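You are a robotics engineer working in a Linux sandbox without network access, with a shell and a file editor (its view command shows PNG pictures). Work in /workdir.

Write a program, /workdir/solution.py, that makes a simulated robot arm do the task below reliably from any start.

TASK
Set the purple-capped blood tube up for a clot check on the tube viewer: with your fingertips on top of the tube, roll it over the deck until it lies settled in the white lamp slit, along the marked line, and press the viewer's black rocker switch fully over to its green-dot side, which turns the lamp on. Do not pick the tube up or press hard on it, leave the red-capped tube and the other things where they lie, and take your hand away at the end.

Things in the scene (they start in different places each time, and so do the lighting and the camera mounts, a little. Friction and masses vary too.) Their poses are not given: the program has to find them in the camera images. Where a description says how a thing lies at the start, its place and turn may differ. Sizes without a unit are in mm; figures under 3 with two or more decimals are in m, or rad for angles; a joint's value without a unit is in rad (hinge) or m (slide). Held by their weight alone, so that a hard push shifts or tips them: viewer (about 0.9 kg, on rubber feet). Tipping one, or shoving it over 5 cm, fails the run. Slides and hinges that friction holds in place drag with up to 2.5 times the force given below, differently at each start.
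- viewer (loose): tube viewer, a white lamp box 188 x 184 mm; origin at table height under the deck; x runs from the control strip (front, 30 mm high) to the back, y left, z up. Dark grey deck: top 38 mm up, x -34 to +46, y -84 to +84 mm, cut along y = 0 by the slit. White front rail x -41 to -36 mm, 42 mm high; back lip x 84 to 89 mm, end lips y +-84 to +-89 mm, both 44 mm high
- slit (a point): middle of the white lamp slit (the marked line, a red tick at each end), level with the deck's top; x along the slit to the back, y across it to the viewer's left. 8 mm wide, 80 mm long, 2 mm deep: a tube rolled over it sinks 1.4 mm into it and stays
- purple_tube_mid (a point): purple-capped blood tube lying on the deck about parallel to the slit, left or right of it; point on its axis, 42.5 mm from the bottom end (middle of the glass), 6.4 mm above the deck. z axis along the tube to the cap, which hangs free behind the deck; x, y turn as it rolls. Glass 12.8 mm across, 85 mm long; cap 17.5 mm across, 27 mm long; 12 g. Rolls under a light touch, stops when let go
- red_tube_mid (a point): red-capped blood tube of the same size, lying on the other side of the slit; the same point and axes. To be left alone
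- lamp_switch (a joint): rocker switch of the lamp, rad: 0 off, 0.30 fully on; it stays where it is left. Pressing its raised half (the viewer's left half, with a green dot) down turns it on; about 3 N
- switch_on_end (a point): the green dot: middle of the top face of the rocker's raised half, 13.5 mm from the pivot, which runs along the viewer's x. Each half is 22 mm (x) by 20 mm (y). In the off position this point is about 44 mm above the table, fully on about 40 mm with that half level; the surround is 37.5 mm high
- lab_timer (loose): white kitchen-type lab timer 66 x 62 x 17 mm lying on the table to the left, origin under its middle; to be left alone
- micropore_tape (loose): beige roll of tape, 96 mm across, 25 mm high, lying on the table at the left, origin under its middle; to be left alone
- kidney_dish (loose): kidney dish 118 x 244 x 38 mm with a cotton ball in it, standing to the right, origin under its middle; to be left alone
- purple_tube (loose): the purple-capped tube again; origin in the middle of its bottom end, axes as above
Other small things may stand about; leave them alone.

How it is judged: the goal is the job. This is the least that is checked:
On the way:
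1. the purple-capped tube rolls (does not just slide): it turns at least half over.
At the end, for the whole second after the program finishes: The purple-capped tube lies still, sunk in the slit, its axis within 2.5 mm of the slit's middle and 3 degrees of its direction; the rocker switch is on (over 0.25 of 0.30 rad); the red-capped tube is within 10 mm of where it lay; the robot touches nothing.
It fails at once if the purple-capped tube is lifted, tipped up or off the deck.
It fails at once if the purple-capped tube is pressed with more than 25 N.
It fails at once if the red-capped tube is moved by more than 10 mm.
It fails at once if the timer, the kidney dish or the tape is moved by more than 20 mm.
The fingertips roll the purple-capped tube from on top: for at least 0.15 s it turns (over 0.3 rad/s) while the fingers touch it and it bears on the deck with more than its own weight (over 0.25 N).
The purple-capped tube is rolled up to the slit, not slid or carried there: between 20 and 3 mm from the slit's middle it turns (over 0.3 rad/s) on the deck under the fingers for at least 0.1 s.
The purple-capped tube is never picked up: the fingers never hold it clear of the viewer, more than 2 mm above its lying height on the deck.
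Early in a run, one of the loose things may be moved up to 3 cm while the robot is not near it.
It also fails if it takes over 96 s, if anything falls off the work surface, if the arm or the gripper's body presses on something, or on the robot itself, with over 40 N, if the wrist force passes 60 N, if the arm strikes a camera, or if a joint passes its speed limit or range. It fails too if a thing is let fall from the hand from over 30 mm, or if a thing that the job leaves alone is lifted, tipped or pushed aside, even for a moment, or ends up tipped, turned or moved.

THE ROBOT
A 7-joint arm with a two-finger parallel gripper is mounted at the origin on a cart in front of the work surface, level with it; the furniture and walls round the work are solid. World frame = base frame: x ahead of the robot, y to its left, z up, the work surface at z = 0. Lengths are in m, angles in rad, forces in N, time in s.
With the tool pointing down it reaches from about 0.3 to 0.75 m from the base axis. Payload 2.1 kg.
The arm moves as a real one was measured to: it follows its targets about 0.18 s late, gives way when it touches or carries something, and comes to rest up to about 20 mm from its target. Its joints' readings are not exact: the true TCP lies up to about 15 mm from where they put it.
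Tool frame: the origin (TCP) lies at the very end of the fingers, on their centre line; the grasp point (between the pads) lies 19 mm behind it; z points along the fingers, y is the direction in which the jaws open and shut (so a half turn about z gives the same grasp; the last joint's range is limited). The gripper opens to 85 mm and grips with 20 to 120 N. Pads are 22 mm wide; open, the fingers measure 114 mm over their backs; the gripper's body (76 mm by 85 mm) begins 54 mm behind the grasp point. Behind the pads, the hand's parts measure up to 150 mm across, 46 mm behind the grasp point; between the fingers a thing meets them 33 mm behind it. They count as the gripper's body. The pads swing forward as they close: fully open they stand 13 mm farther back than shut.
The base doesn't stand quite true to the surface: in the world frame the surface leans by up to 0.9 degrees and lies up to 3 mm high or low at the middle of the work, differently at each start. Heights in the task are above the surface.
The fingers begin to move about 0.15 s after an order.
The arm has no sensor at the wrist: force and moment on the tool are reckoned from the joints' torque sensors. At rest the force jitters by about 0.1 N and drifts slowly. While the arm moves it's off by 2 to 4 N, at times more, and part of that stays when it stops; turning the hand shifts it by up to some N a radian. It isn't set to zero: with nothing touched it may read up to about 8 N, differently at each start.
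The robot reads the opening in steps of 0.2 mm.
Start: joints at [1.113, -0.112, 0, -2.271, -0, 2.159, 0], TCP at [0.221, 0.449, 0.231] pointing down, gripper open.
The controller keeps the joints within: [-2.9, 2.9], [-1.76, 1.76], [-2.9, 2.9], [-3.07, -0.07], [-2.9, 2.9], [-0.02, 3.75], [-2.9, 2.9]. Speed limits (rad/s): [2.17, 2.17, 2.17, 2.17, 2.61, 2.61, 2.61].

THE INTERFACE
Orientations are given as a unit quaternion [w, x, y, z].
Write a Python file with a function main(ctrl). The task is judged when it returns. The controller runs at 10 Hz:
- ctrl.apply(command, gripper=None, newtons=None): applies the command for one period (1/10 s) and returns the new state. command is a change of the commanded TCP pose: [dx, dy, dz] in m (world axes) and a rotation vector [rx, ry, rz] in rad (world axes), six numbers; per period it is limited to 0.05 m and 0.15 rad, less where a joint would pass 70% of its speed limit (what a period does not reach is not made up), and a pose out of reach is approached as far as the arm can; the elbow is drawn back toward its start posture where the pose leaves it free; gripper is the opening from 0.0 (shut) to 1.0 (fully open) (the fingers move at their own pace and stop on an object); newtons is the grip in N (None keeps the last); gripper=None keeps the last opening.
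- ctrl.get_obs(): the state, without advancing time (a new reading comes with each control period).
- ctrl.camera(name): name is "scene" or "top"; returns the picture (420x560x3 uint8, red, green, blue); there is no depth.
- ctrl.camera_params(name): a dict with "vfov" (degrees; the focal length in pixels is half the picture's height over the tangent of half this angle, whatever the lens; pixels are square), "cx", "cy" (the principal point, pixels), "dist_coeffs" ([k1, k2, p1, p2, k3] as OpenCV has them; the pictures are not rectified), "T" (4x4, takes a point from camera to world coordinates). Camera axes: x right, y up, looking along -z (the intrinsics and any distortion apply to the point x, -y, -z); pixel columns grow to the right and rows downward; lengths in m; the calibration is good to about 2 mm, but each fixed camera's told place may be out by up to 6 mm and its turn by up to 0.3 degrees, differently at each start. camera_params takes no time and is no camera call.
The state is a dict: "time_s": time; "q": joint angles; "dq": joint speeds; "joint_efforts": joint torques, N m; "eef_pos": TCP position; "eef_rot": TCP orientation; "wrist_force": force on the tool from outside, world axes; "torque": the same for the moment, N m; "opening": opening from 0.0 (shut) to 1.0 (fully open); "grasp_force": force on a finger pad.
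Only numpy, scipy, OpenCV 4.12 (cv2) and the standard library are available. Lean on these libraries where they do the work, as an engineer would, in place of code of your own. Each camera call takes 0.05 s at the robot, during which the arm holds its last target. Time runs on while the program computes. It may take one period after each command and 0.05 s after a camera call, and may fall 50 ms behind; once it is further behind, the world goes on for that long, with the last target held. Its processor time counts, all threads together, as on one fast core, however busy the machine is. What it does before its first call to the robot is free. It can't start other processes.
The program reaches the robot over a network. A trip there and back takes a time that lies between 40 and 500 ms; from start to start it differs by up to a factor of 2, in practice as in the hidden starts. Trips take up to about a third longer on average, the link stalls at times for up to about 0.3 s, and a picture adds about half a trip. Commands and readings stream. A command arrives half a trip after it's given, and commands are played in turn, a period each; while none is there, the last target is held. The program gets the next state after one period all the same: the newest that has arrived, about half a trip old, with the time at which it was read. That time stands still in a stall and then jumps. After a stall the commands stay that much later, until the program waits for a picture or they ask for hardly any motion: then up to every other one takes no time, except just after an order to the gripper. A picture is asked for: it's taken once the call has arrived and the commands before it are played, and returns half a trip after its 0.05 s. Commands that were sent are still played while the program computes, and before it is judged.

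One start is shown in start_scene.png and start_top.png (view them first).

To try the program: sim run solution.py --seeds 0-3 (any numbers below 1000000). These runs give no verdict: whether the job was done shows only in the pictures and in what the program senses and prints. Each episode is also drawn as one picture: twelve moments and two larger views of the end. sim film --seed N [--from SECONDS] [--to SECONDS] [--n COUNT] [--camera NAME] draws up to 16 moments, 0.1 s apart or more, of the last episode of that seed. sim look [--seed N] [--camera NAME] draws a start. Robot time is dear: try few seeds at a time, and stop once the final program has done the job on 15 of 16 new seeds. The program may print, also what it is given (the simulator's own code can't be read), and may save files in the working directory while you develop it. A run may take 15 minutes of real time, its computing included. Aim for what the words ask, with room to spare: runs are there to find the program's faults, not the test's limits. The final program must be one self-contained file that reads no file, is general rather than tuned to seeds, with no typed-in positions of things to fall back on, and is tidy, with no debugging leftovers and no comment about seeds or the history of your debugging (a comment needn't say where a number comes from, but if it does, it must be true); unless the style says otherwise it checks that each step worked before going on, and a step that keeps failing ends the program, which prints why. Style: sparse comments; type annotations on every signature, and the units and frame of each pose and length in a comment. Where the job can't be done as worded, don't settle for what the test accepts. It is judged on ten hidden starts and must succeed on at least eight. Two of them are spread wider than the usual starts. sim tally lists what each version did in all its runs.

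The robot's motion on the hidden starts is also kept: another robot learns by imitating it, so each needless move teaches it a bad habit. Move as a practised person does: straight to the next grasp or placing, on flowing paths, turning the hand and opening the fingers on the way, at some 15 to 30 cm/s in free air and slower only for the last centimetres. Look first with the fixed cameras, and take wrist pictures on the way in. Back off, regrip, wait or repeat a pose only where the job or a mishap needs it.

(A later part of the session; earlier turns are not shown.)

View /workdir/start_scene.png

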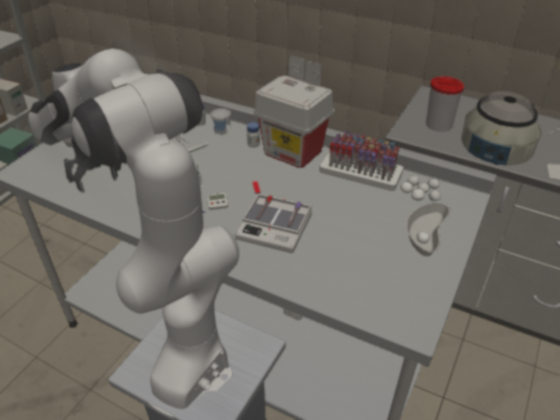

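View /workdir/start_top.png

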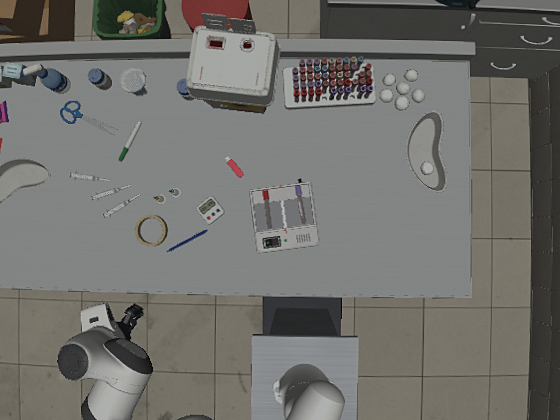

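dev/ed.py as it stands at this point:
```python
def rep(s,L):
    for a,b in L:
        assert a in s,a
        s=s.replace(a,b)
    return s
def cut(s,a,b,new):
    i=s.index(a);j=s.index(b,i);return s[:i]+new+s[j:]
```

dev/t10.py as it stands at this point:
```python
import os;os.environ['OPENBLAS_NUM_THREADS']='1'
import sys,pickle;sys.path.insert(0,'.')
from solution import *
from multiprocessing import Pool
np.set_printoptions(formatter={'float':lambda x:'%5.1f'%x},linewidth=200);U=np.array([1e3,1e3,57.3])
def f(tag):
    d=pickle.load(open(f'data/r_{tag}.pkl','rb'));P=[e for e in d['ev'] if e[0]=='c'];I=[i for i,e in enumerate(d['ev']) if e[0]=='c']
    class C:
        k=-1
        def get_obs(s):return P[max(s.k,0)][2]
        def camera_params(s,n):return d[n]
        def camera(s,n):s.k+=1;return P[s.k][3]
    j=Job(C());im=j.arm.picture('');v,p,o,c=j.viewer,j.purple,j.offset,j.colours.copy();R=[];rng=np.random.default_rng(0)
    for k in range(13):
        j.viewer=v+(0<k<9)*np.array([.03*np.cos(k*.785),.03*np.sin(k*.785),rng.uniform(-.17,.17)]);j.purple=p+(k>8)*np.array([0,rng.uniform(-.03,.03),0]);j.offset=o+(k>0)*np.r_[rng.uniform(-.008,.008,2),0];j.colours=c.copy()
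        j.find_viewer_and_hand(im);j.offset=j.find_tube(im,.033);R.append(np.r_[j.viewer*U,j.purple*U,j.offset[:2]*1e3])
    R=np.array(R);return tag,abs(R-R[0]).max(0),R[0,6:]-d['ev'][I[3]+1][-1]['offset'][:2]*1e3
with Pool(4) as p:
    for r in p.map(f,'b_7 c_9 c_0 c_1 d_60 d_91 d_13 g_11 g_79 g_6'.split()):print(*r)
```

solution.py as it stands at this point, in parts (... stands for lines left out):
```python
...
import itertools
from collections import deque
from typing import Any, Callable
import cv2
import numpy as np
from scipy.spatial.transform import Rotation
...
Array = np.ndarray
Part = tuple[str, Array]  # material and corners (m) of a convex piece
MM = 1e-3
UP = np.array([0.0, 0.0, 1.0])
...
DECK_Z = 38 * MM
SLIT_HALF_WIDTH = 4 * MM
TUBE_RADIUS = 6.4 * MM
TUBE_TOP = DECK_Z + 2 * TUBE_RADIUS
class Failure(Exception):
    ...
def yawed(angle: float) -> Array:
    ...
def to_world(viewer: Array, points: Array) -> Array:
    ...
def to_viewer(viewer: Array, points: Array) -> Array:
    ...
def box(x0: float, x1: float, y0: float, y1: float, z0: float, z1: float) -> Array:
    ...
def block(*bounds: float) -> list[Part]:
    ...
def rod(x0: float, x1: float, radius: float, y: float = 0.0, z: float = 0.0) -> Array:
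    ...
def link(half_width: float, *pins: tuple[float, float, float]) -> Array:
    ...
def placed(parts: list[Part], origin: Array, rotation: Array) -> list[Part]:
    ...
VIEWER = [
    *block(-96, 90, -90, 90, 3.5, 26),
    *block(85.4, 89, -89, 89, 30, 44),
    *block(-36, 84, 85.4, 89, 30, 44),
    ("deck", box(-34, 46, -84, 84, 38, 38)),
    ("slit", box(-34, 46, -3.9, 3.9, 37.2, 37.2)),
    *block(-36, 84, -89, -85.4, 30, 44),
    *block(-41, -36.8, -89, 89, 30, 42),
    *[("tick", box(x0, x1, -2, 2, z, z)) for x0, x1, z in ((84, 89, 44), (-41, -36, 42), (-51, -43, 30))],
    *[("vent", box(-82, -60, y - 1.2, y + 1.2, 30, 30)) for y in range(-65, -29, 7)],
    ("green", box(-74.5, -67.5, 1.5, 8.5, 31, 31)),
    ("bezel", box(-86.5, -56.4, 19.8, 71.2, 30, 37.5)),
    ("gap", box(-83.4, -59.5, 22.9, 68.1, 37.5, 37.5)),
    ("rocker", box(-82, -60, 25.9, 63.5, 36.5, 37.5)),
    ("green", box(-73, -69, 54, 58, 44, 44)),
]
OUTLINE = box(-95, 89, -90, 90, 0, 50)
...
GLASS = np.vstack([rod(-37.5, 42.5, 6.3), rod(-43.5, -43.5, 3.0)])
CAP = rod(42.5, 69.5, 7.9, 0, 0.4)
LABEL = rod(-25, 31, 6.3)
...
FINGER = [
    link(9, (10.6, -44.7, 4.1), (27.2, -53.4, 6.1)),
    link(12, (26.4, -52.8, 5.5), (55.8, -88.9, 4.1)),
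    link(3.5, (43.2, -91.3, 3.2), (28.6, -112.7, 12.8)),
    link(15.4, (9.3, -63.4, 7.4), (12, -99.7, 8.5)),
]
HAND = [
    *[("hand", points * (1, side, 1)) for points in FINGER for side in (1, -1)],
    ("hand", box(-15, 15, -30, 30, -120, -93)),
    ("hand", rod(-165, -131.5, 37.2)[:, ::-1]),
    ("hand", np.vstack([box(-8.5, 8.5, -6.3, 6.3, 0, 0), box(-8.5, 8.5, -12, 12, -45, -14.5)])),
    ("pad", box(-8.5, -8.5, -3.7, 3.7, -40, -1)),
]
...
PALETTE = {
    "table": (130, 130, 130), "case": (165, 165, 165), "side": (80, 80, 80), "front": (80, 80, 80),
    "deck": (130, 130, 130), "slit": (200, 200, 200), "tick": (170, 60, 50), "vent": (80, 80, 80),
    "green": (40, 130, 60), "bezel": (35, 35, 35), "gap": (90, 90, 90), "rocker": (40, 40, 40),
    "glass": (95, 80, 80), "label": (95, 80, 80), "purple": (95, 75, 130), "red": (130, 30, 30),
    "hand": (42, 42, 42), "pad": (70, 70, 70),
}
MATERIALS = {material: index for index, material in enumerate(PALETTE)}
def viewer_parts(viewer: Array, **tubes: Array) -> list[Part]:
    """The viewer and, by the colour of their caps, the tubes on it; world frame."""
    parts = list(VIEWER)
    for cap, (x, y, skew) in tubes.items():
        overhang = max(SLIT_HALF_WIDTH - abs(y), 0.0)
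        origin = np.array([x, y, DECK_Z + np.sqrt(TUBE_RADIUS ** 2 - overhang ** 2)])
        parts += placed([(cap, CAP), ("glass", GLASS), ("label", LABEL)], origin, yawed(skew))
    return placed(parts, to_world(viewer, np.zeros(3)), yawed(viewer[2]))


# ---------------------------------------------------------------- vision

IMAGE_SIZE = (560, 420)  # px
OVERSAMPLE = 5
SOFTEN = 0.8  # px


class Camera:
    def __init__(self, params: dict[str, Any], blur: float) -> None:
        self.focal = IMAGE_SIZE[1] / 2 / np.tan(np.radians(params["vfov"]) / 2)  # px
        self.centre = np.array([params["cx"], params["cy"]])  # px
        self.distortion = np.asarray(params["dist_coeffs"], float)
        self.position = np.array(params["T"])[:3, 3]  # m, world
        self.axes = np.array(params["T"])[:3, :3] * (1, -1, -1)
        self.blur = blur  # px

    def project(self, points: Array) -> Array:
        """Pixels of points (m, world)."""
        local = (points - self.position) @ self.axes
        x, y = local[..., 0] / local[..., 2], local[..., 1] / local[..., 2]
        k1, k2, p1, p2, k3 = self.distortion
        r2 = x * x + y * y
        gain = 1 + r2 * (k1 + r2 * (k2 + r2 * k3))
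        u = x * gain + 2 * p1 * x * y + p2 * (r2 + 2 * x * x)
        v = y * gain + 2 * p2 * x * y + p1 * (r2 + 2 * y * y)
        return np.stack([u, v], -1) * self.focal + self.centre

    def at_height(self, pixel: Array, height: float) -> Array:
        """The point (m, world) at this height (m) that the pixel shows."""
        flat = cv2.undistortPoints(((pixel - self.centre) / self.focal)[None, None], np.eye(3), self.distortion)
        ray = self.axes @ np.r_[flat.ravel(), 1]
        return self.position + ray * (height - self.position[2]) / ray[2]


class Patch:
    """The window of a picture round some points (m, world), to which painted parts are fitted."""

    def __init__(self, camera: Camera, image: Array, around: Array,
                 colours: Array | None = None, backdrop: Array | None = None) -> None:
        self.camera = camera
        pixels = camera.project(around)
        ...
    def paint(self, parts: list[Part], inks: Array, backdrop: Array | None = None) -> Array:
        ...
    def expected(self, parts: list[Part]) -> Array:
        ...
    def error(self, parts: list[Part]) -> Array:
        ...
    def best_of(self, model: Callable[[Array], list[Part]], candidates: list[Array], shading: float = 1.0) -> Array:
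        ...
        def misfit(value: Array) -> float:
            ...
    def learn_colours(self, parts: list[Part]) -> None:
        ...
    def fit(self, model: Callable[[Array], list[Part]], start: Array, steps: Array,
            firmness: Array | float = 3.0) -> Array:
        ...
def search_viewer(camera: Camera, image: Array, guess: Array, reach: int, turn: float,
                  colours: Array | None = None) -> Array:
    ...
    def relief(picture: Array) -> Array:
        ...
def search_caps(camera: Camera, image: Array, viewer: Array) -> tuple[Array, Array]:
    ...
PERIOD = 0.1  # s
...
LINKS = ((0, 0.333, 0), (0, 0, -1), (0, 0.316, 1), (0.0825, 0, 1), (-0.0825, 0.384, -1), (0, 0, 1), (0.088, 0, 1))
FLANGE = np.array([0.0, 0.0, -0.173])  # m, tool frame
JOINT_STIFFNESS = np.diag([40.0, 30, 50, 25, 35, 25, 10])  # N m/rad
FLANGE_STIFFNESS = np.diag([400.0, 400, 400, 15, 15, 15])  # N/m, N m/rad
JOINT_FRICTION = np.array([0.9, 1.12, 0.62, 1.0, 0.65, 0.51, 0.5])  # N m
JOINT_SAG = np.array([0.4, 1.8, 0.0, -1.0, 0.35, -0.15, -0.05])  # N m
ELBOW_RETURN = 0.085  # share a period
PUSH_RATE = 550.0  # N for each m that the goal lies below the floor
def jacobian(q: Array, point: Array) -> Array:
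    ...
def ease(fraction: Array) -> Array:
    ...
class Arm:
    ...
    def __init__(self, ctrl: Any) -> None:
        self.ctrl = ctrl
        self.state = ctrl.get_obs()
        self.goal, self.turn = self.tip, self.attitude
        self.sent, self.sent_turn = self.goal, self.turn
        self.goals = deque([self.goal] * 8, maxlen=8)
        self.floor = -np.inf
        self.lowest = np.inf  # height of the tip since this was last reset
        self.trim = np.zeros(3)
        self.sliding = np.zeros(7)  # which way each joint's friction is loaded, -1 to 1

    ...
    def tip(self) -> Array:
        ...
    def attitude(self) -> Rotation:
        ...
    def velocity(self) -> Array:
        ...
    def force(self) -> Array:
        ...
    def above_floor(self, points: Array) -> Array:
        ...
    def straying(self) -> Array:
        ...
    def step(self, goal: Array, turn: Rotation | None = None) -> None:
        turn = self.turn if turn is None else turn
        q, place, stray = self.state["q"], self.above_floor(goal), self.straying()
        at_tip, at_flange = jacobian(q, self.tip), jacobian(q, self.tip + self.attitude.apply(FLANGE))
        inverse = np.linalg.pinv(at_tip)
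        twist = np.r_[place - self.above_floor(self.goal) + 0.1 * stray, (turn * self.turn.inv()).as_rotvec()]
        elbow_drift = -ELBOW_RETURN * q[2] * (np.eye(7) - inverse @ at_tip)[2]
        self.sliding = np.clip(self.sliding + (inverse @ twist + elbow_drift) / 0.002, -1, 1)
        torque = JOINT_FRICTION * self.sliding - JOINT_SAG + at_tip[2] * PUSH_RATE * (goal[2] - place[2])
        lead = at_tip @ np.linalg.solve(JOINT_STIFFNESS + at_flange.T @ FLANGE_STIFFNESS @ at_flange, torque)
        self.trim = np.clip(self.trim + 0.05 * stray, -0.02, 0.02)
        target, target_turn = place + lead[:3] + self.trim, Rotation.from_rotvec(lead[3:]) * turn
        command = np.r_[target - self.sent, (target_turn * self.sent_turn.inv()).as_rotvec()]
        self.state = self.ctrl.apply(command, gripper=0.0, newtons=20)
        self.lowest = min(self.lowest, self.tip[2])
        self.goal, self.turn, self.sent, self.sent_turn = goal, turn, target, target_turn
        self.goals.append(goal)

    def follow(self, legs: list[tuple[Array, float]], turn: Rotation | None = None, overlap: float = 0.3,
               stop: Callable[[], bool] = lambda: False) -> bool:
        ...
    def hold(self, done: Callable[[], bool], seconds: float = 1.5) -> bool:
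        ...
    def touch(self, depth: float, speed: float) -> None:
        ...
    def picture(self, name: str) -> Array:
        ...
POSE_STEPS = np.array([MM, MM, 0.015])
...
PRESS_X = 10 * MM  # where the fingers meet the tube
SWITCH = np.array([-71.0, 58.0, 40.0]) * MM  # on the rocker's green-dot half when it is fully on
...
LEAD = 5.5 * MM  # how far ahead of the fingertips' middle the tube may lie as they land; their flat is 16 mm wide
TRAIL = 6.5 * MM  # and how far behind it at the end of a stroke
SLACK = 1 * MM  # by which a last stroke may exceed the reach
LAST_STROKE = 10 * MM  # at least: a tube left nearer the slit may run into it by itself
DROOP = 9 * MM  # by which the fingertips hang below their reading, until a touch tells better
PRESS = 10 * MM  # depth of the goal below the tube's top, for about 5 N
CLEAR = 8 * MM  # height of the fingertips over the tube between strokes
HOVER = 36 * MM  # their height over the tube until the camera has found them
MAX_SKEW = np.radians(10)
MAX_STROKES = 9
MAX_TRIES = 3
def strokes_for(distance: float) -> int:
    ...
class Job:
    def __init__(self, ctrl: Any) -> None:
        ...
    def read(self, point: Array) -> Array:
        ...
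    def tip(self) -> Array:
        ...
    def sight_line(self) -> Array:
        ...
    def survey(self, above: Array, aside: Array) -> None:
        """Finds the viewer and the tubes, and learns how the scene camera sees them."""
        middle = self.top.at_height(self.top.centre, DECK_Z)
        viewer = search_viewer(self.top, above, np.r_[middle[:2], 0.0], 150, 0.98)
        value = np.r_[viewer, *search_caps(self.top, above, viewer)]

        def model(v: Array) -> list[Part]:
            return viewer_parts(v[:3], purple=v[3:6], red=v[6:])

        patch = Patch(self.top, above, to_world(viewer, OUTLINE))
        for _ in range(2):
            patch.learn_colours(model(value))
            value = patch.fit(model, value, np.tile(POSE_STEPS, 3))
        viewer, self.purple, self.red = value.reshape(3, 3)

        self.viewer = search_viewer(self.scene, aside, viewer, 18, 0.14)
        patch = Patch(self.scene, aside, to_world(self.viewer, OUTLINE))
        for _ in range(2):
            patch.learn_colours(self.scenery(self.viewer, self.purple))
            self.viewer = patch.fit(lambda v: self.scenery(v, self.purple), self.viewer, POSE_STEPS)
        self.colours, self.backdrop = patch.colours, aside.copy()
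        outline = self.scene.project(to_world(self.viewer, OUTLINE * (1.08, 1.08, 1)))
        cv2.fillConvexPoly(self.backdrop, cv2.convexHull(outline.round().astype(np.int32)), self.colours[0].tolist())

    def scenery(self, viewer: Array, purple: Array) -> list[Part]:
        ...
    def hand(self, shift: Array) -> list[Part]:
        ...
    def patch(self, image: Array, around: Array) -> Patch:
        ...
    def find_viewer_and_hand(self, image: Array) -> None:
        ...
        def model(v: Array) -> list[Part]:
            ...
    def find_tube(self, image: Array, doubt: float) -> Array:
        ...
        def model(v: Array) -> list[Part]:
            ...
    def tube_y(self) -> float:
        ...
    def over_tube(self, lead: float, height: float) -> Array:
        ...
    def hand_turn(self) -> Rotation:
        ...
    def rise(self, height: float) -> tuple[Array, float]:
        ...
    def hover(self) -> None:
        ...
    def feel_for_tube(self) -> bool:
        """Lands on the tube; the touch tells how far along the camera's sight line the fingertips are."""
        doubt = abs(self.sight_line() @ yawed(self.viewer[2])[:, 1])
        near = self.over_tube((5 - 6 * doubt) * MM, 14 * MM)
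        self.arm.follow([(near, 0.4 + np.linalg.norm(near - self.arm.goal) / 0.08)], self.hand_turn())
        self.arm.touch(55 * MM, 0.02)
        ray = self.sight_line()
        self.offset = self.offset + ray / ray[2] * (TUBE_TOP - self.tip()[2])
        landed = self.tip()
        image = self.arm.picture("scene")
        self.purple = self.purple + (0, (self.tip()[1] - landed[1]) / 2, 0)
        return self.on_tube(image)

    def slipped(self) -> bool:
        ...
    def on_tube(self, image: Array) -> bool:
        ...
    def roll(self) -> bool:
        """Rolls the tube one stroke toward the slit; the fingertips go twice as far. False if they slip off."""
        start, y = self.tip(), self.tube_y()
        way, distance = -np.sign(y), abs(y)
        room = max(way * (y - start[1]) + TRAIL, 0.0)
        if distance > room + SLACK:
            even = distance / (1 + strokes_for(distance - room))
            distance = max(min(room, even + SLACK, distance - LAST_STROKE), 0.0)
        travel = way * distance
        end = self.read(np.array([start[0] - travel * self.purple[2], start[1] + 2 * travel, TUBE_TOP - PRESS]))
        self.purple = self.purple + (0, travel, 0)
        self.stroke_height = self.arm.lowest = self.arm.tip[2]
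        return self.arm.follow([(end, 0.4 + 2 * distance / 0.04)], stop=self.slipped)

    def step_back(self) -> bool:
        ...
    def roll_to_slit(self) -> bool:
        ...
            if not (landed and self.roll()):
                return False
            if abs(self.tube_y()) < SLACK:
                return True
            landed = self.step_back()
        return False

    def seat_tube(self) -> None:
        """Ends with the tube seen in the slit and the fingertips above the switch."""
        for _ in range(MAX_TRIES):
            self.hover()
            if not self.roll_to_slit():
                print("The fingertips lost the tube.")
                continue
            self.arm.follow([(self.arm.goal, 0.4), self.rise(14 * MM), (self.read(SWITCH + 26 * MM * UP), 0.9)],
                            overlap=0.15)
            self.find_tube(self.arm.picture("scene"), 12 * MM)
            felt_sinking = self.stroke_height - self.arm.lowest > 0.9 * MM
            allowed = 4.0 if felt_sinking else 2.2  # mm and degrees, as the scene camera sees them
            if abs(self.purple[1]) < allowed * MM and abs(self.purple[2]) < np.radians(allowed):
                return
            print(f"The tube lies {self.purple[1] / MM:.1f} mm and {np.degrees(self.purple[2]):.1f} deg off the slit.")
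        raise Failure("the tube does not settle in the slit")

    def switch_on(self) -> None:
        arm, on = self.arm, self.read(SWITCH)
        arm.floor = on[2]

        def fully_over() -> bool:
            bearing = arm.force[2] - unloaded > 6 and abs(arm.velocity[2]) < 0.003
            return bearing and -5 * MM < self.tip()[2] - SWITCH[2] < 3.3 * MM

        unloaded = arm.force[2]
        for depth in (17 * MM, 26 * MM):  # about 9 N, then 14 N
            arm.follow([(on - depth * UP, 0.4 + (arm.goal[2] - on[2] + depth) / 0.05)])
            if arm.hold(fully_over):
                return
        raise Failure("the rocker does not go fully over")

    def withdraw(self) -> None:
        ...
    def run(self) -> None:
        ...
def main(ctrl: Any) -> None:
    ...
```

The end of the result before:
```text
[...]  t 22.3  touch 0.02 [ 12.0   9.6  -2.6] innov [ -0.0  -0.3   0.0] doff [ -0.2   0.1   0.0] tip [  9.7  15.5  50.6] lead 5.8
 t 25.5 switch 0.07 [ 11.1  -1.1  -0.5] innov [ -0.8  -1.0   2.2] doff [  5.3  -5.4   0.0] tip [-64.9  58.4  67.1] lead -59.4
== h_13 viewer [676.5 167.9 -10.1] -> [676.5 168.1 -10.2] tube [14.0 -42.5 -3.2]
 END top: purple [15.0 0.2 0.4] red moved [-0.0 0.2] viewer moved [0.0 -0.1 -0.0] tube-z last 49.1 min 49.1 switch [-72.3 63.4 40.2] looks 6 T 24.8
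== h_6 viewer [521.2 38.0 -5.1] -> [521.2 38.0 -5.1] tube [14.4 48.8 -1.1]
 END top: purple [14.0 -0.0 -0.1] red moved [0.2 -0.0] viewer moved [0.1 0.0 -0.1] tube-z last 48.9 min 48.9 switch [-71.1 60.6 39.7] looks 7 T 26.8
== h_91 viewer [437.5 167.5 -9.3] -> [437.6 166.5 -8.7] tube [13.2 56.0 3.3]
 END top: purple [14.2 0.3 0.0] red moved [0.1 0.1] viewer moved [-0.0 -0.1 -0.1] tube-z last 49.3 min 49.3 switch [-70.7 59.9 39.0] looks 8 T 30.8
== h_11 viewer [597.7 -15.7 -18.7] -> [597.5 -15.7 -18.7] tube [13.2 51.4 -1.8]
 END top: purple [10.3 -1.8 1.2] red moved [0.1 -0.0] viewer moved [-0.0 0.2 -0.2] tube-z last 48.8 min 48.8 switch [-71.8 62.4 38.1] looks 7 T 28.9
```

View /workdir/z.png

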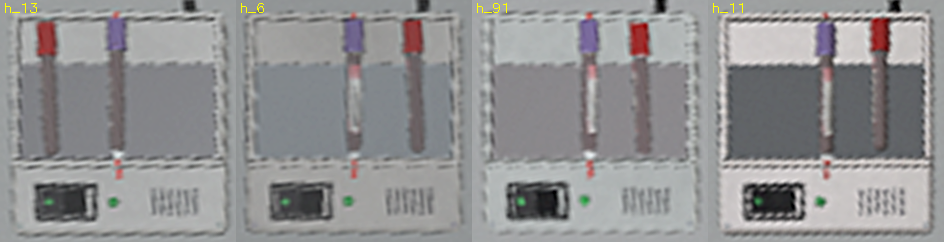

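```bash
cd /workdir; python3 - <<'E'
import sys;sys.path.insert(0,'dev')
from ed import *
s=open('solution.py').read()
s=cut(s,"class Camera:","class Patch:",'''class Camera:
    def __init__(self, params: dict[str, Any], blur: float) -> None:
        focal = IMAGE_SIZE[1] / 2 / np.tan(np.radians(params["vfov"]) / 2)  # px
        self.matrix = np.array([[focal, 0, params["cx"]], [0, focal, params["cy"]], [0, 0, 1]])
        self.distortion = np.asarray(params["dist_coeffs"], float)
        self.position = np.array(params["T"])[:3, 3]  # m, world frame
        self.axes = np.array(params["T"])[:3, :3] * (1, -1, -1)
        self.blur = blur  # px

    def project(self, points: Array) -> Array:
        """Pixels of points (m, world frame)."""
        local = (points - self.position).reshape(-1, 3) @ self.axes
        pixels, _ = cv2.projectPoints(local, np.zeros(3), np.zeros(3), self.matrix, self.distortion)
        return pixels.reshape(*points.shape[:-1], 2)

    def at_height(self, pixel: Array, height: float) -> Array:
        """The point (m, world frame) at this height (m) that the pixel shows."""
        flat = cv2.undistortPoints(pixel.reshape(1, 1, 2), self.matrix, self.distortion)
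        ray = self.axes @ np.r_[flat.ravel(), 1]
        return self.position + ray * (height - self.position[2]) / ray[2]


''')
s=rep(s,[("self.top.at_height(self.top.centre, DECK_Z)","self.top.at_height(np.array(IMAGE_SIZE) / 2, DECK_Z)"),
("round some points (m, world), to","round some points (m, world frame), to"),
("""        self.offset = self.offset + ray / ray[2] * (TUBE_TOP - self.tip()[2])
        landed = self.tip()
""","""        self.offset = before + ray / ray[2] * (TUBE_TOP - self.tip()[2])
        landed = self.tip()
"""),("        ray = self.sight_line()\n        self.offset = before","        ray, before = self.sight_line(), self.offset\n        self.offset = before"),
("        return self.on_tube(image)\n","        if self.on_tube(image):\n            return True\n        self.offset = before\n        return False\n"),
("self.stroke_height = self.arm.lowest = self.arm.tip[2]","self.stroke_height = self.arm.tip[2]"),
("        self.lowest = np.inf  # height of the tip since this was last reset\n",""),("        self.lowest = min(self.lowest, self.tip[2])\n",""),
("        self.floor = -np.inf\n        self.trim","        self.heights = deque(maxlen=20)  # of the tip, over the last two seconds\n        self.floor = -np.inf\n        self.trim"),
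("        self.goals.append(goal)\n","        self.goals.append(goal)\n        self.heights.append(self.tip[2])\n"),
])
s=cut(s,"    def seat_tube","    def switch_on",'''    def leave_in_slit(self) -> bool:
        """Lifts off toward the switch; whether the tube was felt to sink and is seen lying in the slit."""
        arm = self.arm
        arm.follow([(arm.goal, 0.3)])
        arm.heights.clear()
        arm.follow([self.rise(14 * MM), (self.read(SWITCH + 26 * MM * UP), 0.9)], overlap=0.15)
        sank = self.stroke_height - min(arm.heights) > 0.9 * MM
        self.find_tube(arm.picture("scene"), 12 * MM)
        # The oblique picture is the coarser witness, so it must be clear only if no sinking was felt.
        off_centre, askew = (5 * MM, np.radians(4)) if sank else (2.2 * MM, np.radians(2.5))
        return abs(self.purple[1]) < off_centre and abs(self.purple[2]) < askew

    def seat_tube(self) -> None:
        for _ in range(MAX_TRIES):
            self.hover()
            if not self.roll_to_slit():
                print("The fingertips lost the tube.")
            elif self.leave_in_slit():
                return
            else:
                print(f"The tube lies {self.purple[1] / MM:.1f} mm, {np.degrees(self.purple[2]):.1f} deg off the slit.")
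        raise Failure("the tube does not settle in the slit")

''')
s=s.replace("deque(maxlen=20)  # of the tip, over the last two seconds","deque(maxlen=20)  # of the tip, over the last two seconds")
open('solution.py','w').write(s)
E
cat solution.py; awk 'length>120' solution.py; python3 dev/t10.py | head -4
```

```text
"""Roll the purple-capped tube into the viewer's slit, then switch the lamp on.

Lengths are in m and angles in rad unless a comment says mm. Frames:
  world   the robot's base frame, as a camera sees it
  read    the robot's base frame, as the joint readings give it
  viewer  origin on the table under the slit, x along the slit to the back, y left, z up
  tool    origin at the fingertips, z along the fingers, y along the jaws' travel
A viewer pose is (x, y, yaw) in the world frame. A tube pose is (x, y, skew) of the
middle of the glass in the viewer frame.
"""
import itertools
from collections import deque
from typing import Any, Callable

import cv2
import numpy as np
from scipy.spatial.transform import Rotation

cv2.setNumThreads(1)

Array = np.ndarray
Part = tuple[str, Array]  # material and corners (m) of a convex piece
MM = 1e-3
UP = np.array([0.0, 0.0, 1.0])

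# m, viewer frame
DECK_Z = 38 * MM
SLIT_HALF_WIDTH = 4 * MM
TUBE_RADIUS = 6.4 * MM
TUBE_TOP = DECK_Z + 2 * TUBE_RADIUS


class Failure(Exception):
    pass


def yawed(angle: float) -> Array:
    c, s = np.cos(angle), np.sin(angle)
    return np.array([[c, -s, 0.0], [s, c, 0.0], [0.0, 0.0, 1.0]])


def to_world(viewer: Array, points: Array) -> Array:
    """Points (m) from the viewer frame to the world frame."""
    return points @ yawed(viewer[2]).T + (viewer[0], viewer[1], 0.0)


def to_viewer(viewer: Array, points: Array) -> Array:
    """Points (m) from the world frame to the viewer frame."""
    return (points - (viewer[0], viewer[1], 0.0)) @ yawed(viewer[2])


# ---------------------------------------------------------------- shapes

def box(x0: float, x1: float, y0: float, y1: float, z0: float, z1: float) -> Array:
    """Corners (m) of a box whose bounds are in mm."""
    return np.array(list(itertools.product((x0, x1), (y0, y1), (z0, z1)))) * MM


def block(*bounds: float) -> list[Part]:
    """Sides, front and top of a piece of the white case; bounds in mm, viewer frame."""
    corners = box(*bounds)
    return [("side", corners), ("front", corners[:4]), ("case", corners[1::2])]


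def rod(x0: float, x1: float, radius: float, y: float = 0.0, z: float = 0.0) -> Array:
    """Rim points (m) of a cylinder along x; arguments in mm."""
    turn = np.linspace(0, 2 * np.pi, 12, endpoint=False)
    return np.array([(x, y + radius * np.cos(a), z + radius * np.sin(a)) for x in (x0, x1) for a in turn]) * MM


def link(half_width: float, *pins: tuple[float, float, float]) -> Array:
    """Points (m) of a finger link round its pins (y, z, radius); mm, tool frame."""
    return np.vstack([rod(-half_width, half_width, radius, y, z) for y, z, radius in pins])


def placed(parts: list[Part], origin: Array, rotation: Array) -> list[Part]:
    """The parts in the frame in which their own has this origin (m) and rotation."""
    return [(material, points @ rotation.T + origin) for material, points in parts]


# mm, viewer frame, in painting order
VIEWER = [
    *block(-96, 90, -90, 90, 3.5, 26),
    *block(85.4, 89, -89, 89, 30, 44),
    *block(-36, 84, 85.4, 89, 30, 44),
    ("deck", box(-34, 46, -84, 84, 38, 38)),
    ("slit", box(-34, 46, -3.9, 3.9, 37.2, 37.2)),
    *block(-36, 84, -89, -85.4, 30, 44),
    *block(-41, -36.8, -89, 89, 30, 42),
    *[("tick", box(x0, x1, -2, 2, z, z)) for x0, x1, z in ((84, 89, 44), (-41, -36, 42), (-51, -43, 30))],
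    *[("vent", box(-82, -60, y - 1.2, y + 1.2, 30, 30)) for y in range(-65, -29, 7)],
    ("green", box(-74.5, -67.5, 1.5, 8.5, 31, 31)),
    ("bezel", box(-86.5, -56.4, 19.8, 71.2, 30, 37.5)),
    ("gap", box(-83.4, -59.5, 22.9, 68.1, 37.5, 37.5)),
    ("rocker", box(-82, -60, 25.9, 63.5, 36.5, 37.5)),
    ("green", box(-73, -69, 54, 58, 44, 44)),
]
OUTLINE = box(-95, 89, -90, 90, 0, 50)

# mm, from the middle of the glass, x toward the cap
GLASS = np.vstack([rod(-37.5, 42.5, 6.3), rod(-43.5, -43.5, 3.0)])
CAP = rod(42.5, 69.5, 7.9, 0, 0.4)
LABEL = rod(-25, 31, 6.3)

# mm, tool frame, jaws shut
FINGER = [
    link(9, (10.6, -44.7, 4.1), (27.2, -53.4, 6.1)),
    link(12, (26.4, -52.8, 5.5), (55.8, -88.9, 4.1)),
    link(3.5, (43.2, -91.3, 3.2), (28.6, -112.7, 12.8)),
    link(15.4, (9.3, -63.4, 7.4), (12, -99.7, 8.5)),
]
HAND = [
    *[("hand", points * (1, side, 1)) for points in FINGER for side in (1, -1)],
    ("hand", box(-15, 15, -30, 30, -120, -93)),
    ("hand", rod(-165, -131.5, 37.2)[:, ::-1]),
    ("hand", np.vstack([box(-8.5, 8.5, -6.3, 6.3, 0, 0), box(-8.5, 8.5, -12, 12, -45, -14.5)])),
    ("pad", box(-8.5, -8.5, -3.7, 3.7, -40, -1)),
]

# Rough colours (RGB) to start from.
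PALETTE = {
    "table": (130, 130, 130), "case": (165, 165, 165), "side": (80, 80, 80), "front": (80, 80, 80),
    "deck": (130, 130, 130), "slit": (200, 200, 200), "tick": (170, 60, 50), "vent": (80, 80, 80),
    "green": (40, 130, 60), "bezel": (35, 35, 35), "gap": (90, 90, 90), "rocker": (40, 40, 40),
    "glass": (95, 80, 80), "label": (95, 80, 80), "purple": (95, 75, 130), "red": (130, 30, 30),
    "hand": (42, 42, 42), "pad": (70, 70, 70),
}
MATERIALS = {material: index for index, material in enumerate(PALETTE)}


def viewer_parts(viewer: Array, **tubes: Array) -> list[Part]:
    """The viewer and, by the colour of their caps, the tubes on it; world frame."""
    parts = list(VIEWER)
    for cap, (x, y, skew) in tubes.items():
        overhang = max(SLIT_HALF_WIDTH - abs(y), 0.0)
        origin = np.array([x, y, DECK_Z + np.sqrt(TUBE_RADIUS ** 2 - overhang ** 2)])
        parts += placed([(cap, CAP), ("glass", GLASS), ("label", LABEL)], origin, yawed(skew))
    return placed(parts, to_world(viewer, np.zeros(3)), yawed(viewer[2]))


# ---------------------------------------------------------------- vision

IMAGE_SIZE = (560, 420)  # px
OVERSAMPLE = 5
SOFTEN = 0.8  # px


class Camera:
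    def __init__(self, params: dict[str, Any], blur: float) -> None:
        focal = IMAGE_SIZE[1] / 2 / np.tan(np.radians(params["vfov"]) / 2)  # px
        self.matrix = np.array([[focal, 0, params["cx"]], [0, focal, params["cy"]], [0, 0, 1]])
        self.distortion = np.asarray(params["dist_coeffs"], float)
        self.position = np.array(params["T"])[:3, 3]  # m, world frame
        self.axes = np.array(params["T"])[:3, :3] * (1, -1, -1)
        self.blur = blur  # px

    def project(self, points: Array) -> Array:
        """Pixels of points (m, world frame)."""
        local = (points - self.position).reshape(-1, 3) @ self.axes
        pixels, _ = cv2.projectPoints(local, np.zeros(3), np.zeros(3), self.matrix, self.distortion)
        return pixels.reshape(*points.shape[:-1], 2)

    def at_height(self, pixel: Array, height: float) -> Array:
        """The point (m, world frame) at this height (m) that the pixel shows."""
        flat = cv2.undistortPoints(pixel.reshape(1, 1, 2), self.matrix, self.distortion)
        ray = self.axes @ np.r_[flat.ravel(), 1]
        return self.position + ray * (height - self.position[2]) / ray[2]


class Patch:
    """The window of a picture round some points (m, world frame), to which painted parts are fitted."""

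    def __init__(self, camera: Camera, image: Array, around: Array,
                 colours: Array | None = None, backdrop: Array | None = None) -> None:
        self.camera = camera
        pixels = camera.project(around)
        self.low = np.maximum(pixels.min(0) - 3, 0).astype(int)
        self.high = np.minimum(pixels.max(0) + 4, IMAGE_SIZE).astype(int)
        window = np.s_[self.low[1]:self.high[1], self.low[0]:self.high[0]]
        self.seen = cv2.GaussianBlur(image[window].astype(np.float32), None, SOFTEN)
        self.colours = np.array(list(PALETTE.values()), float) if colours is None else colours
        self.backdrop = None
        if backdrop is not None:
            self.backdrop = np.pad(cv2.resize(backdrop[window], None, fx=OVERSAMPLE, fy=OVERSAMPLE),
                                   ((0, 0), (0, 0), (0, 1)))

    def paint(self, parts: list[Part], inks: Array, backdrop: Array | None = None) -> Array:
        """The blurred window with each material in its four-channel ink."""
        width, height = self.high - self.low
        inks = inks.tolist()
        if backdrop is None:
            canvas = np.empty((height * OVERSAMPLE, width * OVERSAMPLE, 4), np.uint8)
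            cv2.rectangle(canvas, (0, 0), canvas.shape[1::-1], inks[MATERIALS["table"]], cv2.FILLED)
        else:
            canvas = backdrop.copy()
        pixels = self.camera.project(np.vstack([points for _, points in parts]))
        fine = np.round(((pixels - self.low + 0.5) * OVERSAMPLE - 0.5) * 16).astype(np.int32)
        start = 0
        for material, points in parts:
            hull = cv2.convexHull(fine[start:start + len(points)])
            cv2.fillConvexPoly(canvas, hull, inks[MATERIALS[material]], shift=4)
            start += len(points)
        small = cv2.resize(canvas, (width, height), interpolation=cv2.INTER_AREA)
        return cv2.GaussianBlur(small.astype(np.float32), None, self.camera.blur)

    def expected(self, parts: list[Part]) -> Array:
        """The white label turns with its tube, so any shade from glass to white is accepted where it can be."""
        label, glass, white = MATERIALS["label"], self.colours[MATERIALS["glass"]], self.colours[MATERIALS["case"]]
        inks = np.pad(self.colours, ((0, 0), (0, 1)))
        inks[label] = (*glass, 1.1 * white.mean() - glass.mean())
        painted = self.paint(parts, inks, self.backdrop)
        darkest, leeway = painted[..., :3], painted[..., 3:]
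        return darkest + np.clip((self.seen - darkest).mean(2, keepdims=True), 0, leeway)

    def error(self, parts: list[Part]) -> Array:
        return (self.seen - self.expected(parts)).ravel()

    def best_of(self, model: Callable[[Array], list[Part]], candidates: list[Array], shading: float = 1.0) -> Array:
        """With less shading, errors of brightness count for less and those of hue decide."""
        def misfit(value: Array) -> float:
            error = self.error(model(value)).reshape(-1, 3)
            return np.abs(error - (1 - shading) * error.mean(1, keepdims=True)).sum()

        return min(candidates, key=misfit)

    def learn_colours(self, parts: list[Part]) -> None:
        count = len(PALETTE)
        shares = np.dstack([self.paint(parts, 255 * np.eye(count, 4, -k)) for k in range(0, count, 4)])
        shares = shares[..., :count].reshape(-1, count) / 255
        if self.backdrop is not None:
            shares[:, MATERIALS["table"]] = 0
        error, change = self.error(parts).reshape(-1, 3), np.zeros((count, 3))
        weighted = shares
        for _ in range(3):
            change = np.linalg.solve(weighted.T @ shares + 0.3 * np.eye(count), weighted.T @ error)
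            weighted = shares / (1 + ((error - shares @ change) ** 2).mean(1, keepdims=True) / 100)
        self.colours = np.clip(self.colours + change, 0, 255)

    def fit(self, model: Callable[[Array], list[Part]], start: Array, steps: Array,
            firmness: Array | float = 3.0) -> Array:
        """The model's values that best explain the window.

        A step moves a part by about 1 mm; firmness (grey levels a step) holds a value near its start.
        """
        moves, holds = np.zeros(len(start)), np.eye(len(start)) * np.square(firmness)
        for _ in range(6):
            value = start + moves * steps
            error = self.error(model(value))
            slopes = np.array([self.error(model(value - step)) - self.error(model(value + step))
                               for step in np.diag(steps)]) / 2
            weighted = slopes / np.hypot(1, error / 8)
            move = np.linalg.solve(weighted @ slopes.T + holds, weighted @ error - holds @ moves)
            moves += np.clip(1.3 * move, -4, 4)
            if np.abs(move).max() < 0.25:
                break
        return start + moves * steps


def search_viewer(camera: Camera, image: Array, guess: Array, reach: int, turn: float,
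                  colours: Array | None = None) -> Array:
    """The viewer's rough pose, by template search within reach (px) and turn (rad) of the guess."""
    def relief(picture: Array) -> Array:
        grey = picture.mean(2, dtype=np.float32)
        return cv2.GaussianBlur(grey, None, 0.7) - cv2.GaussianBlur(grey, None, 2.5)

    patch = Patch(camera, image, to_world(guess, OUTLINE * (1.1, 1.1, 1)), colours)
    low = np.maximum(patch.low - reach, 0)
    field = relief(image[low[1]:patch.high[1] + reach, low[0]:patch.high[0] + reach])
    found = []
    for yaw in guess[2] + np.arange(-turn, turn + 0.01, 0.07):
        template = relief(patch.expected(viewer_parts(np.r_[guess[:2], yaw])))
        _, score, _, corner = cv2.minMaxLoc(cv2.matchTemplate(field, template, cv2.TM_CCOEFF_NORMED))
        found.append((score, yaw, corner))
    score, yaw, corner = max(found)
    if score < 0.28:
        raise Failure("the viewer is not to be seen")
    pixel = camera.project(to_world(guess, DECK_Z * UP)) + low + corner - patch.low
    return np.r_[camera.at_height(pixel, DECK_Z)[:2], yaw]


def search_caps(camera: Camera, image: Array, viewer: Array) -> tuple[Array, Array]:
    """Rough poses of the purple and the red tube, from the colour of their caps."""
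    ys = np.arange(-80, 81) * MM
    grid = np.stack(np.meshgrid(np.arange(58, 78, 2) * MM, ys, 48 * MM, indexing="ij"), -1)[:, :, 0]
    pixels = camera.project(to_world(viewer, grid)).astype(np.float32)
    colours = cv2.remap(image, pixels, None, cv2.INTER_LINEAR).mean(0)
    red, green, blue = (colours / np.median(colours, 0)).T
    tubes = []
    for cap, tint in (("purple", blue - green), ("red", red - blue)):
        tint = np.convolve(tint, np.ones(15) / 15, "same")
        if tint.max() < 0.08:
            raise Failure(f"there is no {cap} cap on the viewer")
        tubes.append(np.array([12 * MM, ys[tint.argmax()], 0.0]))
    return tubes[0], tubes[1]


# ---------------------------------------------------------------- motion

PERIOD = 0.1  # s
# Modified DH rows: a (m), d (m), sine of the twist.
LINKS = ((0, 0.333, 0), (0, 0, -1), (0, 0.316, 1), (0.0825, 0, 1), (-0.0825, 0.384, -1), (0, 0, 1), (0.088, 0, 1))
FLANGE = np.array([0.0, 0.0, -0.173])  # m, tool frame
JOINT_STIFFNESS = np.diag([40.0, 30, 50, 25, 35, 25, 10])  # N m/rad
FLANGE_STIFFNESS = np.diag([400.0, 400, 400, 15, 15, 15])  # N/m, N m/rad
JOINT_FRICTION = np.array([0.9, 1.12, 0.62, 1.0, 0.65, 0.51, 0.5])  # N m
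JOINT_SAG = np.array([0.4, 1.8, 0.0, -1.0, 0.35, -0.15, -0.05])  # N m
ELBOW_RETURN = 0.085  # share a period
PUSH_RATE = 550.0  # N for each m that the goal lies below the floor


def jacobian(q: Array, point: Array) -> Array:
    """Maps joint speeds to the twist of a point of the hand (m, read frame)."""
    frame, axes, origins = np.eye(4), [], []
    for (a, d, sin_twist), angle in zip(LINKS, q):
        cos_twist, c, s = 1 - abs(sin_twist), np.cos(angle), np.sin(angle)
        frame = frame @ [[c, -s, 0, a],
                         [s * cos_twist, c * cos_twist, -sin_twist, -sin_twist * d],
< truncated lines 318-396 >
...y. False if stopped."""
        start, start_turn = self.goal, self.turn
        swing = np.zeros(3) if turn is None else (turn * start_turn.inv()).as_rotvec()
        shifts = np.diff([start, *(point for point, _ in legs)], axis=0)
        spans = np.array([seconds for _, seconds in legs])
        begins = np.r_[0, np.cumsum(spans - overlap)[:-1]]
        total = (begins + spans).max()
        for now in np.arange(PERIOD, total + 0.99 * PERIOD, PERIOD):
            self.step(start + ease((now - begins) / spans) @ shifts,
                      Rotation.from_rotvec(swing * ease(now / total)) * start_turn)
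            if stop():
                return False
        return True

    def hold(self, done: Callable[[], bool], seconds: float = 1.5) -> bool:
        for _ in range(round(seconds / PERIOD)):
            if done():
                return True
            self.step(self.goal)
        return done()

    def touch(self, depth: float, speed: float) -> None:
        """Sinks at speed (m/s), by depth (m) at most, until the fingers bear on something: the new floor."""
        self.floor, limit, free = -np.inf, self.goal[2] - depth, [self.force[2]]
        while self.goal[2] > limit:
            self.step(self.goal - speed * PERIOD * UP)
            load, stalled = self.force[2] - np.median(free), self.velocity[2] > -0.15 * speed
            if load > 8 or (load > 3 and stalled):
                self.floor = self.tip[2]
                return
            if not stalled:
                free.append(self.force[2])
        raise Failure("the fingers met nothing on the way down")

    def picture(self, name: str) -> Array:
        image = self.ctrl.camera(name)
        self.state = self.ctrl.get_obs()
        return image


# ---------------------------------------------------------------- the job

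POSE_STEPS = np.array([MM, MM, 0.015])
# m, viewer frame
PRESS_X = 10 * MM  # where the fingers meet the tube
SWITCH = np.array([-71.0, 58.0, 40.0]) * MM  # on the rocker's green-dot half when it is fully on
# m
LEAD = 5.5 * MM  # how far ahead of the fingertips' middle the tube may lie as they land; their flat is 16 mm wide
TRAIL = 6.5 * MM  # and how far behind it at the end of a stroke
SLACK = 1 * MM  # by which a last stroke may exceed the reach
LAST_STROKE = 10 * MM  # at least: a tube left nearer the slit may run into it by itself
DROOP = 9 * MM  # by which the fingertips hang below their reading, until a touch tells better
PRESS = 10 * MM  # depth of the goal below the tube's top, for about 5 N
CLEAR = 8 * MM  # height of the fingertips over the tube between strokes
HOVER = 36 * MM  # their height over the tube until the camera has found them
MAX_SKEW = np.radians(10)
MAX_STROKES = 9
MAX_TRIES = 3


def strokes_for(distance: float) -> int:
    """Strokes needed to roll the tube this far (m)."""
    return max(int(np.ceil((distance - SLACK) / (LEAD + TRAIL))), 1)


class Job:
    def __init__(self, ctrl: Any) -> None:
        self.arm = Arm(ctrl)
        self.top = Camera(ctrl.camera_params("top"), 0.78)
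        self.scene = Camera(ctrl.camera_params("scene"), 1.22)
        self.offset = -DROOP * UP  # m, the fingertips in the world frame less their reading
        self.stroke_height = 0.0  # m, read frame: of the fingertips as the latest stroke began
        self.survey(self.arm.picture("top"), self.arm.picture("scene"))

    def read(self, point: Array) -> Array:
        """The reading (m) at which the fingertips are at this point (m, viewer frame)."""
        return to_world(self.viewer, point) - self.offset

    def tip(self) -> Array:
        """m, viewer frame."""
        return to_viewer(self.viewer, self.arm.tip + self.offset)

    def sight_line(self) -> Array:
        """Unit vector from the scene camera to the fingertips, world frame."""
        ray = self.arm.tip + self.offset - self.scene.position
        return ray / np.linalg.norm(ray)

    def survey(self, above: Array, aside: Array) -> None:
        """Finds the viewer and the tubes, and learns how the scene camera sees them."""
        middle = self.top.at_height(np.array(IMAGE_SIZE) / 2, DECK_Z)
        viewer = search_viewer(self.top, above, np.r_[middle[:2], 0.0], 150, 0.98)
        value = np.r_[viewer, *search_caps(self.top, above, viewer)]

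        def model(v: Array) -> list[Part]:
            return viewer_parts(v[:3], purple=v[3:6], red=v[6:])

        patch = Patch(self.top, above, to_world(viewer, OUTLINE))
        for _ in range(2):
            patch.learn_colours(model(value))
            value = patch.fit(model, value, np.tile(POSE_STEPS, 3))
        viewer, self.purple, self.red = value.reshape(3, 3)

        self.viewer = search_viewer(self.scene, aside, viewer, 18, 0.14)
        patch = Patch(self.scene, aside, to_world(self.viewer, OUTLINE))
        for _ in range(2):
            patch.learn_colours(self.scenery(self.viewer, self.purple))
            self.viewer = patch.fit(lambda v: self.scenery(v, self.purple), self.viewer, POSE_STEPS)
        self.colours, self.backdrop = patch.colours, aside.copy()
        outline = self.scene.project(to_world(self.viewer, OUTLINE * (1.08, 1.08, 1)))
        cv2.fillConvexPoly(self.backdrop, cv2.convexHull(outline.round().astype(np.int32)), self.colours[0].tolist())

    def scenery(self, viewer: Array, purple: Array) -> list[Part]:
        return viewer_parts(viewer, red=self.red, purple=purple)

    def hand(self, shift: Array) -> list[Part]:
        """The hand, shifted by x, y (m, world frame) from where it is believed to be."""
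        return placed(HAND, self.arm.tip + self.offset + (*shift, 0), self.arm.attitude.as_matrix())

    def patch(self, image: Array, around: Array) -> Patch:
        """The scene picture round some points (m, viewer frame) and the fingers."""
        fingers = self.arm.tip + self.offset + box(-40, 40, -40, 40, 0, 35)
        return Patch(self.scene, image, np.vstack([to_world(self.viewer, around), fingers]),
                     self.colours, self.backdrop)

    def find_viewer_and_hand(self, image: Array) -> None:
        self.viewer = search_viewer(self.scene, image, self.viewer, 16, 0.21, self.colours)
        patch = self.patch(image, OUTLINE)

        def model(v: Array) -> list[Part]:
            return self.scenery(v[:3], self.purple) + self.hand(v[3:])

        shifts = itertools.product(np.arange(-16, 17, 8) * MM, repeat=2)
        value = patch.best_of(model, [np.r_[self.viewer, shift] for shift in shifts])
        value = patch.fit(model, value, np.r_[POSE_STEPS, MM, MM])
        patch.learn_colours(model(value))
        self.viewer, self.offset = value[:3], self.offset + (*value[3:], 0)
        for material in ("hand", "pad"):
            self.colours[MATERIALS[material]] = patch.colours[MATERIALS[material]]

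    def find_tube(self, image: Array, doubt: float) -> Array:
        """Seeks the tube within doubt (m); with none, the picture only nudges its reckoned pose.

        Returns the offset (m) that the fingertips show, which is only true with the arm at rest.
        """
        span = doubt / MM + 15
        patch = self.patch(image, box(-40, 90, -span, span, 38, 53) + (0, self.purple[1], 0))

        def model(v: Array) -> list[Part]:
            return self.scenery(self.viewer, v[:3]) + self.hand(v[3:])

        value = np.r_[self.purple, 0, 0]
        if doubt:
            sideways, about_cap = np.array([0, 1, 0, 0, 0]), np.array([0, -55 * MM, 1, 0, 0])
            value = patch.best_of(model, [value + d * sideways for d in np.arange(-doubt, doubt + MM, 3 * MM)], 0.1)
            value = patch.best_of(model, [value + turn * about_cap for turn in np.arange(-5, 6) * 0.1], 0.1)
        firmness = (30, 15, 15, 3, 3) if doubt else (40, 40, 50, 3, 3)
        value = patch.fit(model, value, np.r_[POSE_STEPS, MM, MM], np.array(firmness))
        self.purple = value[:3]
        return self.offset + (*value[3:], 0)

    def tube_y(self) -> float:
        """m, viewer frame: the tube's axis where the fingers meet it."""
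        return self.purple[1] + self.purple[2] * (PRESS_X - self.purple[0])

    def over_tube(self, lead: float, height: float) -> Array:
        """The reading (m) height (m) above the tube's top, with the tube lead (m) nearer the slit."""
        y = self.tube_y()
        return self.read(np.array([PRESS_X, y + np.sign(y) * lead, TUBE_TOP + height]))

    def hand_turn(self) -> Rotation:
        """Pointing down with the jaws along the slit, so the fingertips' long side lies across the tube."""
        return Rotation.from_euler("xz", [np.pi, self.viewer[2] + np.pi / 2])

    def rise(self, height: float) -> tuple[Array, float]:
        """A leg straight up to this height (m) above a tube's top."""
        end = np.maximum(self.arm.goal, (-np.inf, -np.inf, TUBE_TOP + height - self.offset[2]))
        return end, 0.35 + height / 0.05

    def hover(self) -> None:
        """Goes above the tube, and looks there for what has moved and where the fingertips truly are."""
        arm, above = self.arm, self.over_tube(0, HOVER)
        legs = [self.rise(HOVER)] if arm.goal[2] < above[2] else []
        legs.append((above, 0.4 + np.linalg.norm(above - arm.goal) / 0.24))
        arm.follow(legs, self.hand_turn())
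        arm.hold(lambda: np.linalg.norm(arm.tip - above) < 12 * MM and np.linalg.norm(arm.velocity) < 0.04)
        image = arm.picture("scene")
        self.find_viewer_and_hand(image)
        self.offset = self.find_tube(image, 33 * MM)
        if abs(self.purple[2]) > MAX_SKEW:
            raise Failure("the tube lies too far askew to be rolled into the slit")

    def feel_for_tube(self) -> bool:
        """Lands on the tube; the touch tells how far along the camera's sight line the fingertips are."""
        doubt = abs(self.sight_line() @ yawed(self.viewer[2])[:, 1])
        near = self.over_tube((5 - 6 * doubt) * MM, 14 * MM)
        self.arm.follow([(near, 0.4 + np.linalg.norm(near - self.arm.goal) / 0.08)], self.hand_turn())
        self.arm.touch(55 * MM, 0.02)
        ray, before = self.sight_line(), self.offset
        self.offset = before + ray / ray[2] * (TUBE_TOP - self.tip()[2])
        landed = self.tip()
        image = self.arm.picture("scene")
        self.purple = self.purple + (0, (self.tip()[1] - landed[1]) / 2, 0)
        if self.on_tube(image):
            return True
        self.offset = before
        return False

    def slipped(self) -> bool:
        return self.tip()[2] < TUBE_TOP - 4 * MM

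    def on_tube(self, image: Array) -> bool:
        """Whether touch and a picture agree that the fingertips rest on top of the tube."""
        self.offset = self.find_tube(image, 0.0)
        _, y, z = self.tip()
        return abs(z - TUBE_TOP) < 3 * MM and abs(y - self.tube_y()) < 11.5 * MM

    def roll(self) -> bool:
        """Rolls the tube one stroke toward the slit; the fingertips go twice as far. False if they slip off."""
        start, y = self.tip(), self.tube_y()
        way, distance = -np.sign(y), abs(y)
        room = max(way * (y - start[1]) + TRAIL, 0.0)
        if distance > room + SLACK:
            even = distance / (1 + strokes_for(distance - room))
            distance = max(min(room, even + SLACK, distance - LAST_STROKE), 0.0)
        travel = way * distance
        end = self.read(np.array([start[0] - travel * self.purple[2], start[1] + 2 * travel, TUBE_TOP - PRESS]))
        self.purple = self.purple + (0, travel, 0)
        self.stroke_height = self.arm.tip[2]
        return self.arm.follow([(end, 0.4 + 2 * distance / 0.04)], stop=self.slipped)

    def step_back(self) -> bool:
        """Lifts the fingertips and sets them on the tube again for the next stroke."""
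        distance = abs(self.tube_y())
        lead = min(distance / strokes_for(distance) * LEAD / (LEAD + TRAIL), LEAD)
        legs = [self.rise(CLEAR), (self.over_tube(lead, CLEAR), 0.6), (self.over_tube(lead, -PRESS), 0.8)]
        self.arm.follow(legs, overlap=0.15)
        return self.on_tube(self.arm.picture("scene"))

    def roll_to_slit(self) -> bool:
        landed = self.feel_for_tube()
        for _ in range(MAX_STROKES):
            if not (landed and self.roll()):
                return False
            if abs(self.tube_y()) < SLACK:
                return True
            landed = self.step_back()
        return False

    def leave_in_slit(self) -> bool:
        """Lifts off toward the switch; whether the tube was felt to sink and is seen lying in the slit."""
        arm = self.arm
        arm.follow([(arm.goal, 0.3)])
        arm.heights.clear()
        arm.follow([self.rise(14 * MM), (self.read(SWITCH + 26 * MM * UP), 0.9)], overlap=0.15)
        sank = self.stroke_height - min(arm.heights) > 0.9 * MM
        self.find_tube(arm.picture("scene"), 12 * MM)
        # The oblique picture is the coarser witness, so it must be clear only if no sinking was felt.
        off_centre, askew = (5 * MM, np.radians(4)) if sank else (2.2 * MM, np.radians(2.5))
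        return abs(self.purple[1]) < off_centre and abs(self.purple[2]) < askew

    def seat_tube(self) -> None:
        for _ in range(MAX_TRIES):
            self.hover()
            if not self.roll_to_slit():
                print("The fingertips lost the tube.")
            elif self.leave_in_slit():
                return
            else:
                print(f"The tube lies {self.purple[1] / MM:.1f} mm, {np.degrees(self.purple[2]):.1f} deg off the slit.")
        raise Failure("the tube does not settle in the slit")

    def switch_on(self) -> None:
        arm, on = self.arm, self.read(SWITCH)
        arm.floor = on[2]

        def fully_over() -> bool:
            bearing = arm.force[2] - unloaded > 6 and abs(arm.velocity[2]) < 0.003
            return bearing and -5 * MM < self.tip()[2] - SWITCH[2] < 3.3 * MM

        unloaded = arm.force[2]
        for depth in (17 * MM, 26 * MM):  # about 9 N, then 14 N
            arm.follow([(on - depth * UP, 0.4 + (arm.goal[2] - on[2] + depth) / 0.05)])
            if arm.hold(fully_over):
                return
        raise Failure("the rocker does not go fully over")

    def withdraw(self) -> None:
        away = self.read(np.array([-0.16, 0.15, 0.17]))
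        self.arm.follow([self.rise(30 * MM), (away, 0.4 + np.linalg.norm(away - self.arm.goal) / 0.25)], overlap=0.45)

    def run(self) -> None:
        try:
            self.seat_tube()
            self.switch_on()
        finally:
            self.withdraw()


def main(ctrl: Any) -> None:
    try:
        Job(ctrl).run()
    except Failure as reason:
        print(f"Stopped: {reason}.")
    else:
        print("The tube lies in the slit and the lamp is on.")
b_7 [  0.1   0.2   0.2   0.1   0.8   0.4   0.2   0.1] [ -2.7  -0.9]
c_9 [  0.1   0.3   0.1   0.1   0.3   0.3   0.4   0.1] [ -1.1  -1.9]
c_0 [  0.2   0.3   0.3   0.2   1.1   0.8   0.2   0.1] [ -0.8   0.0]
c_1 [  0.2   0.2   0.2   0.1   0.8   0.2   0.3   0.1] [  1.0  -0.3]
```

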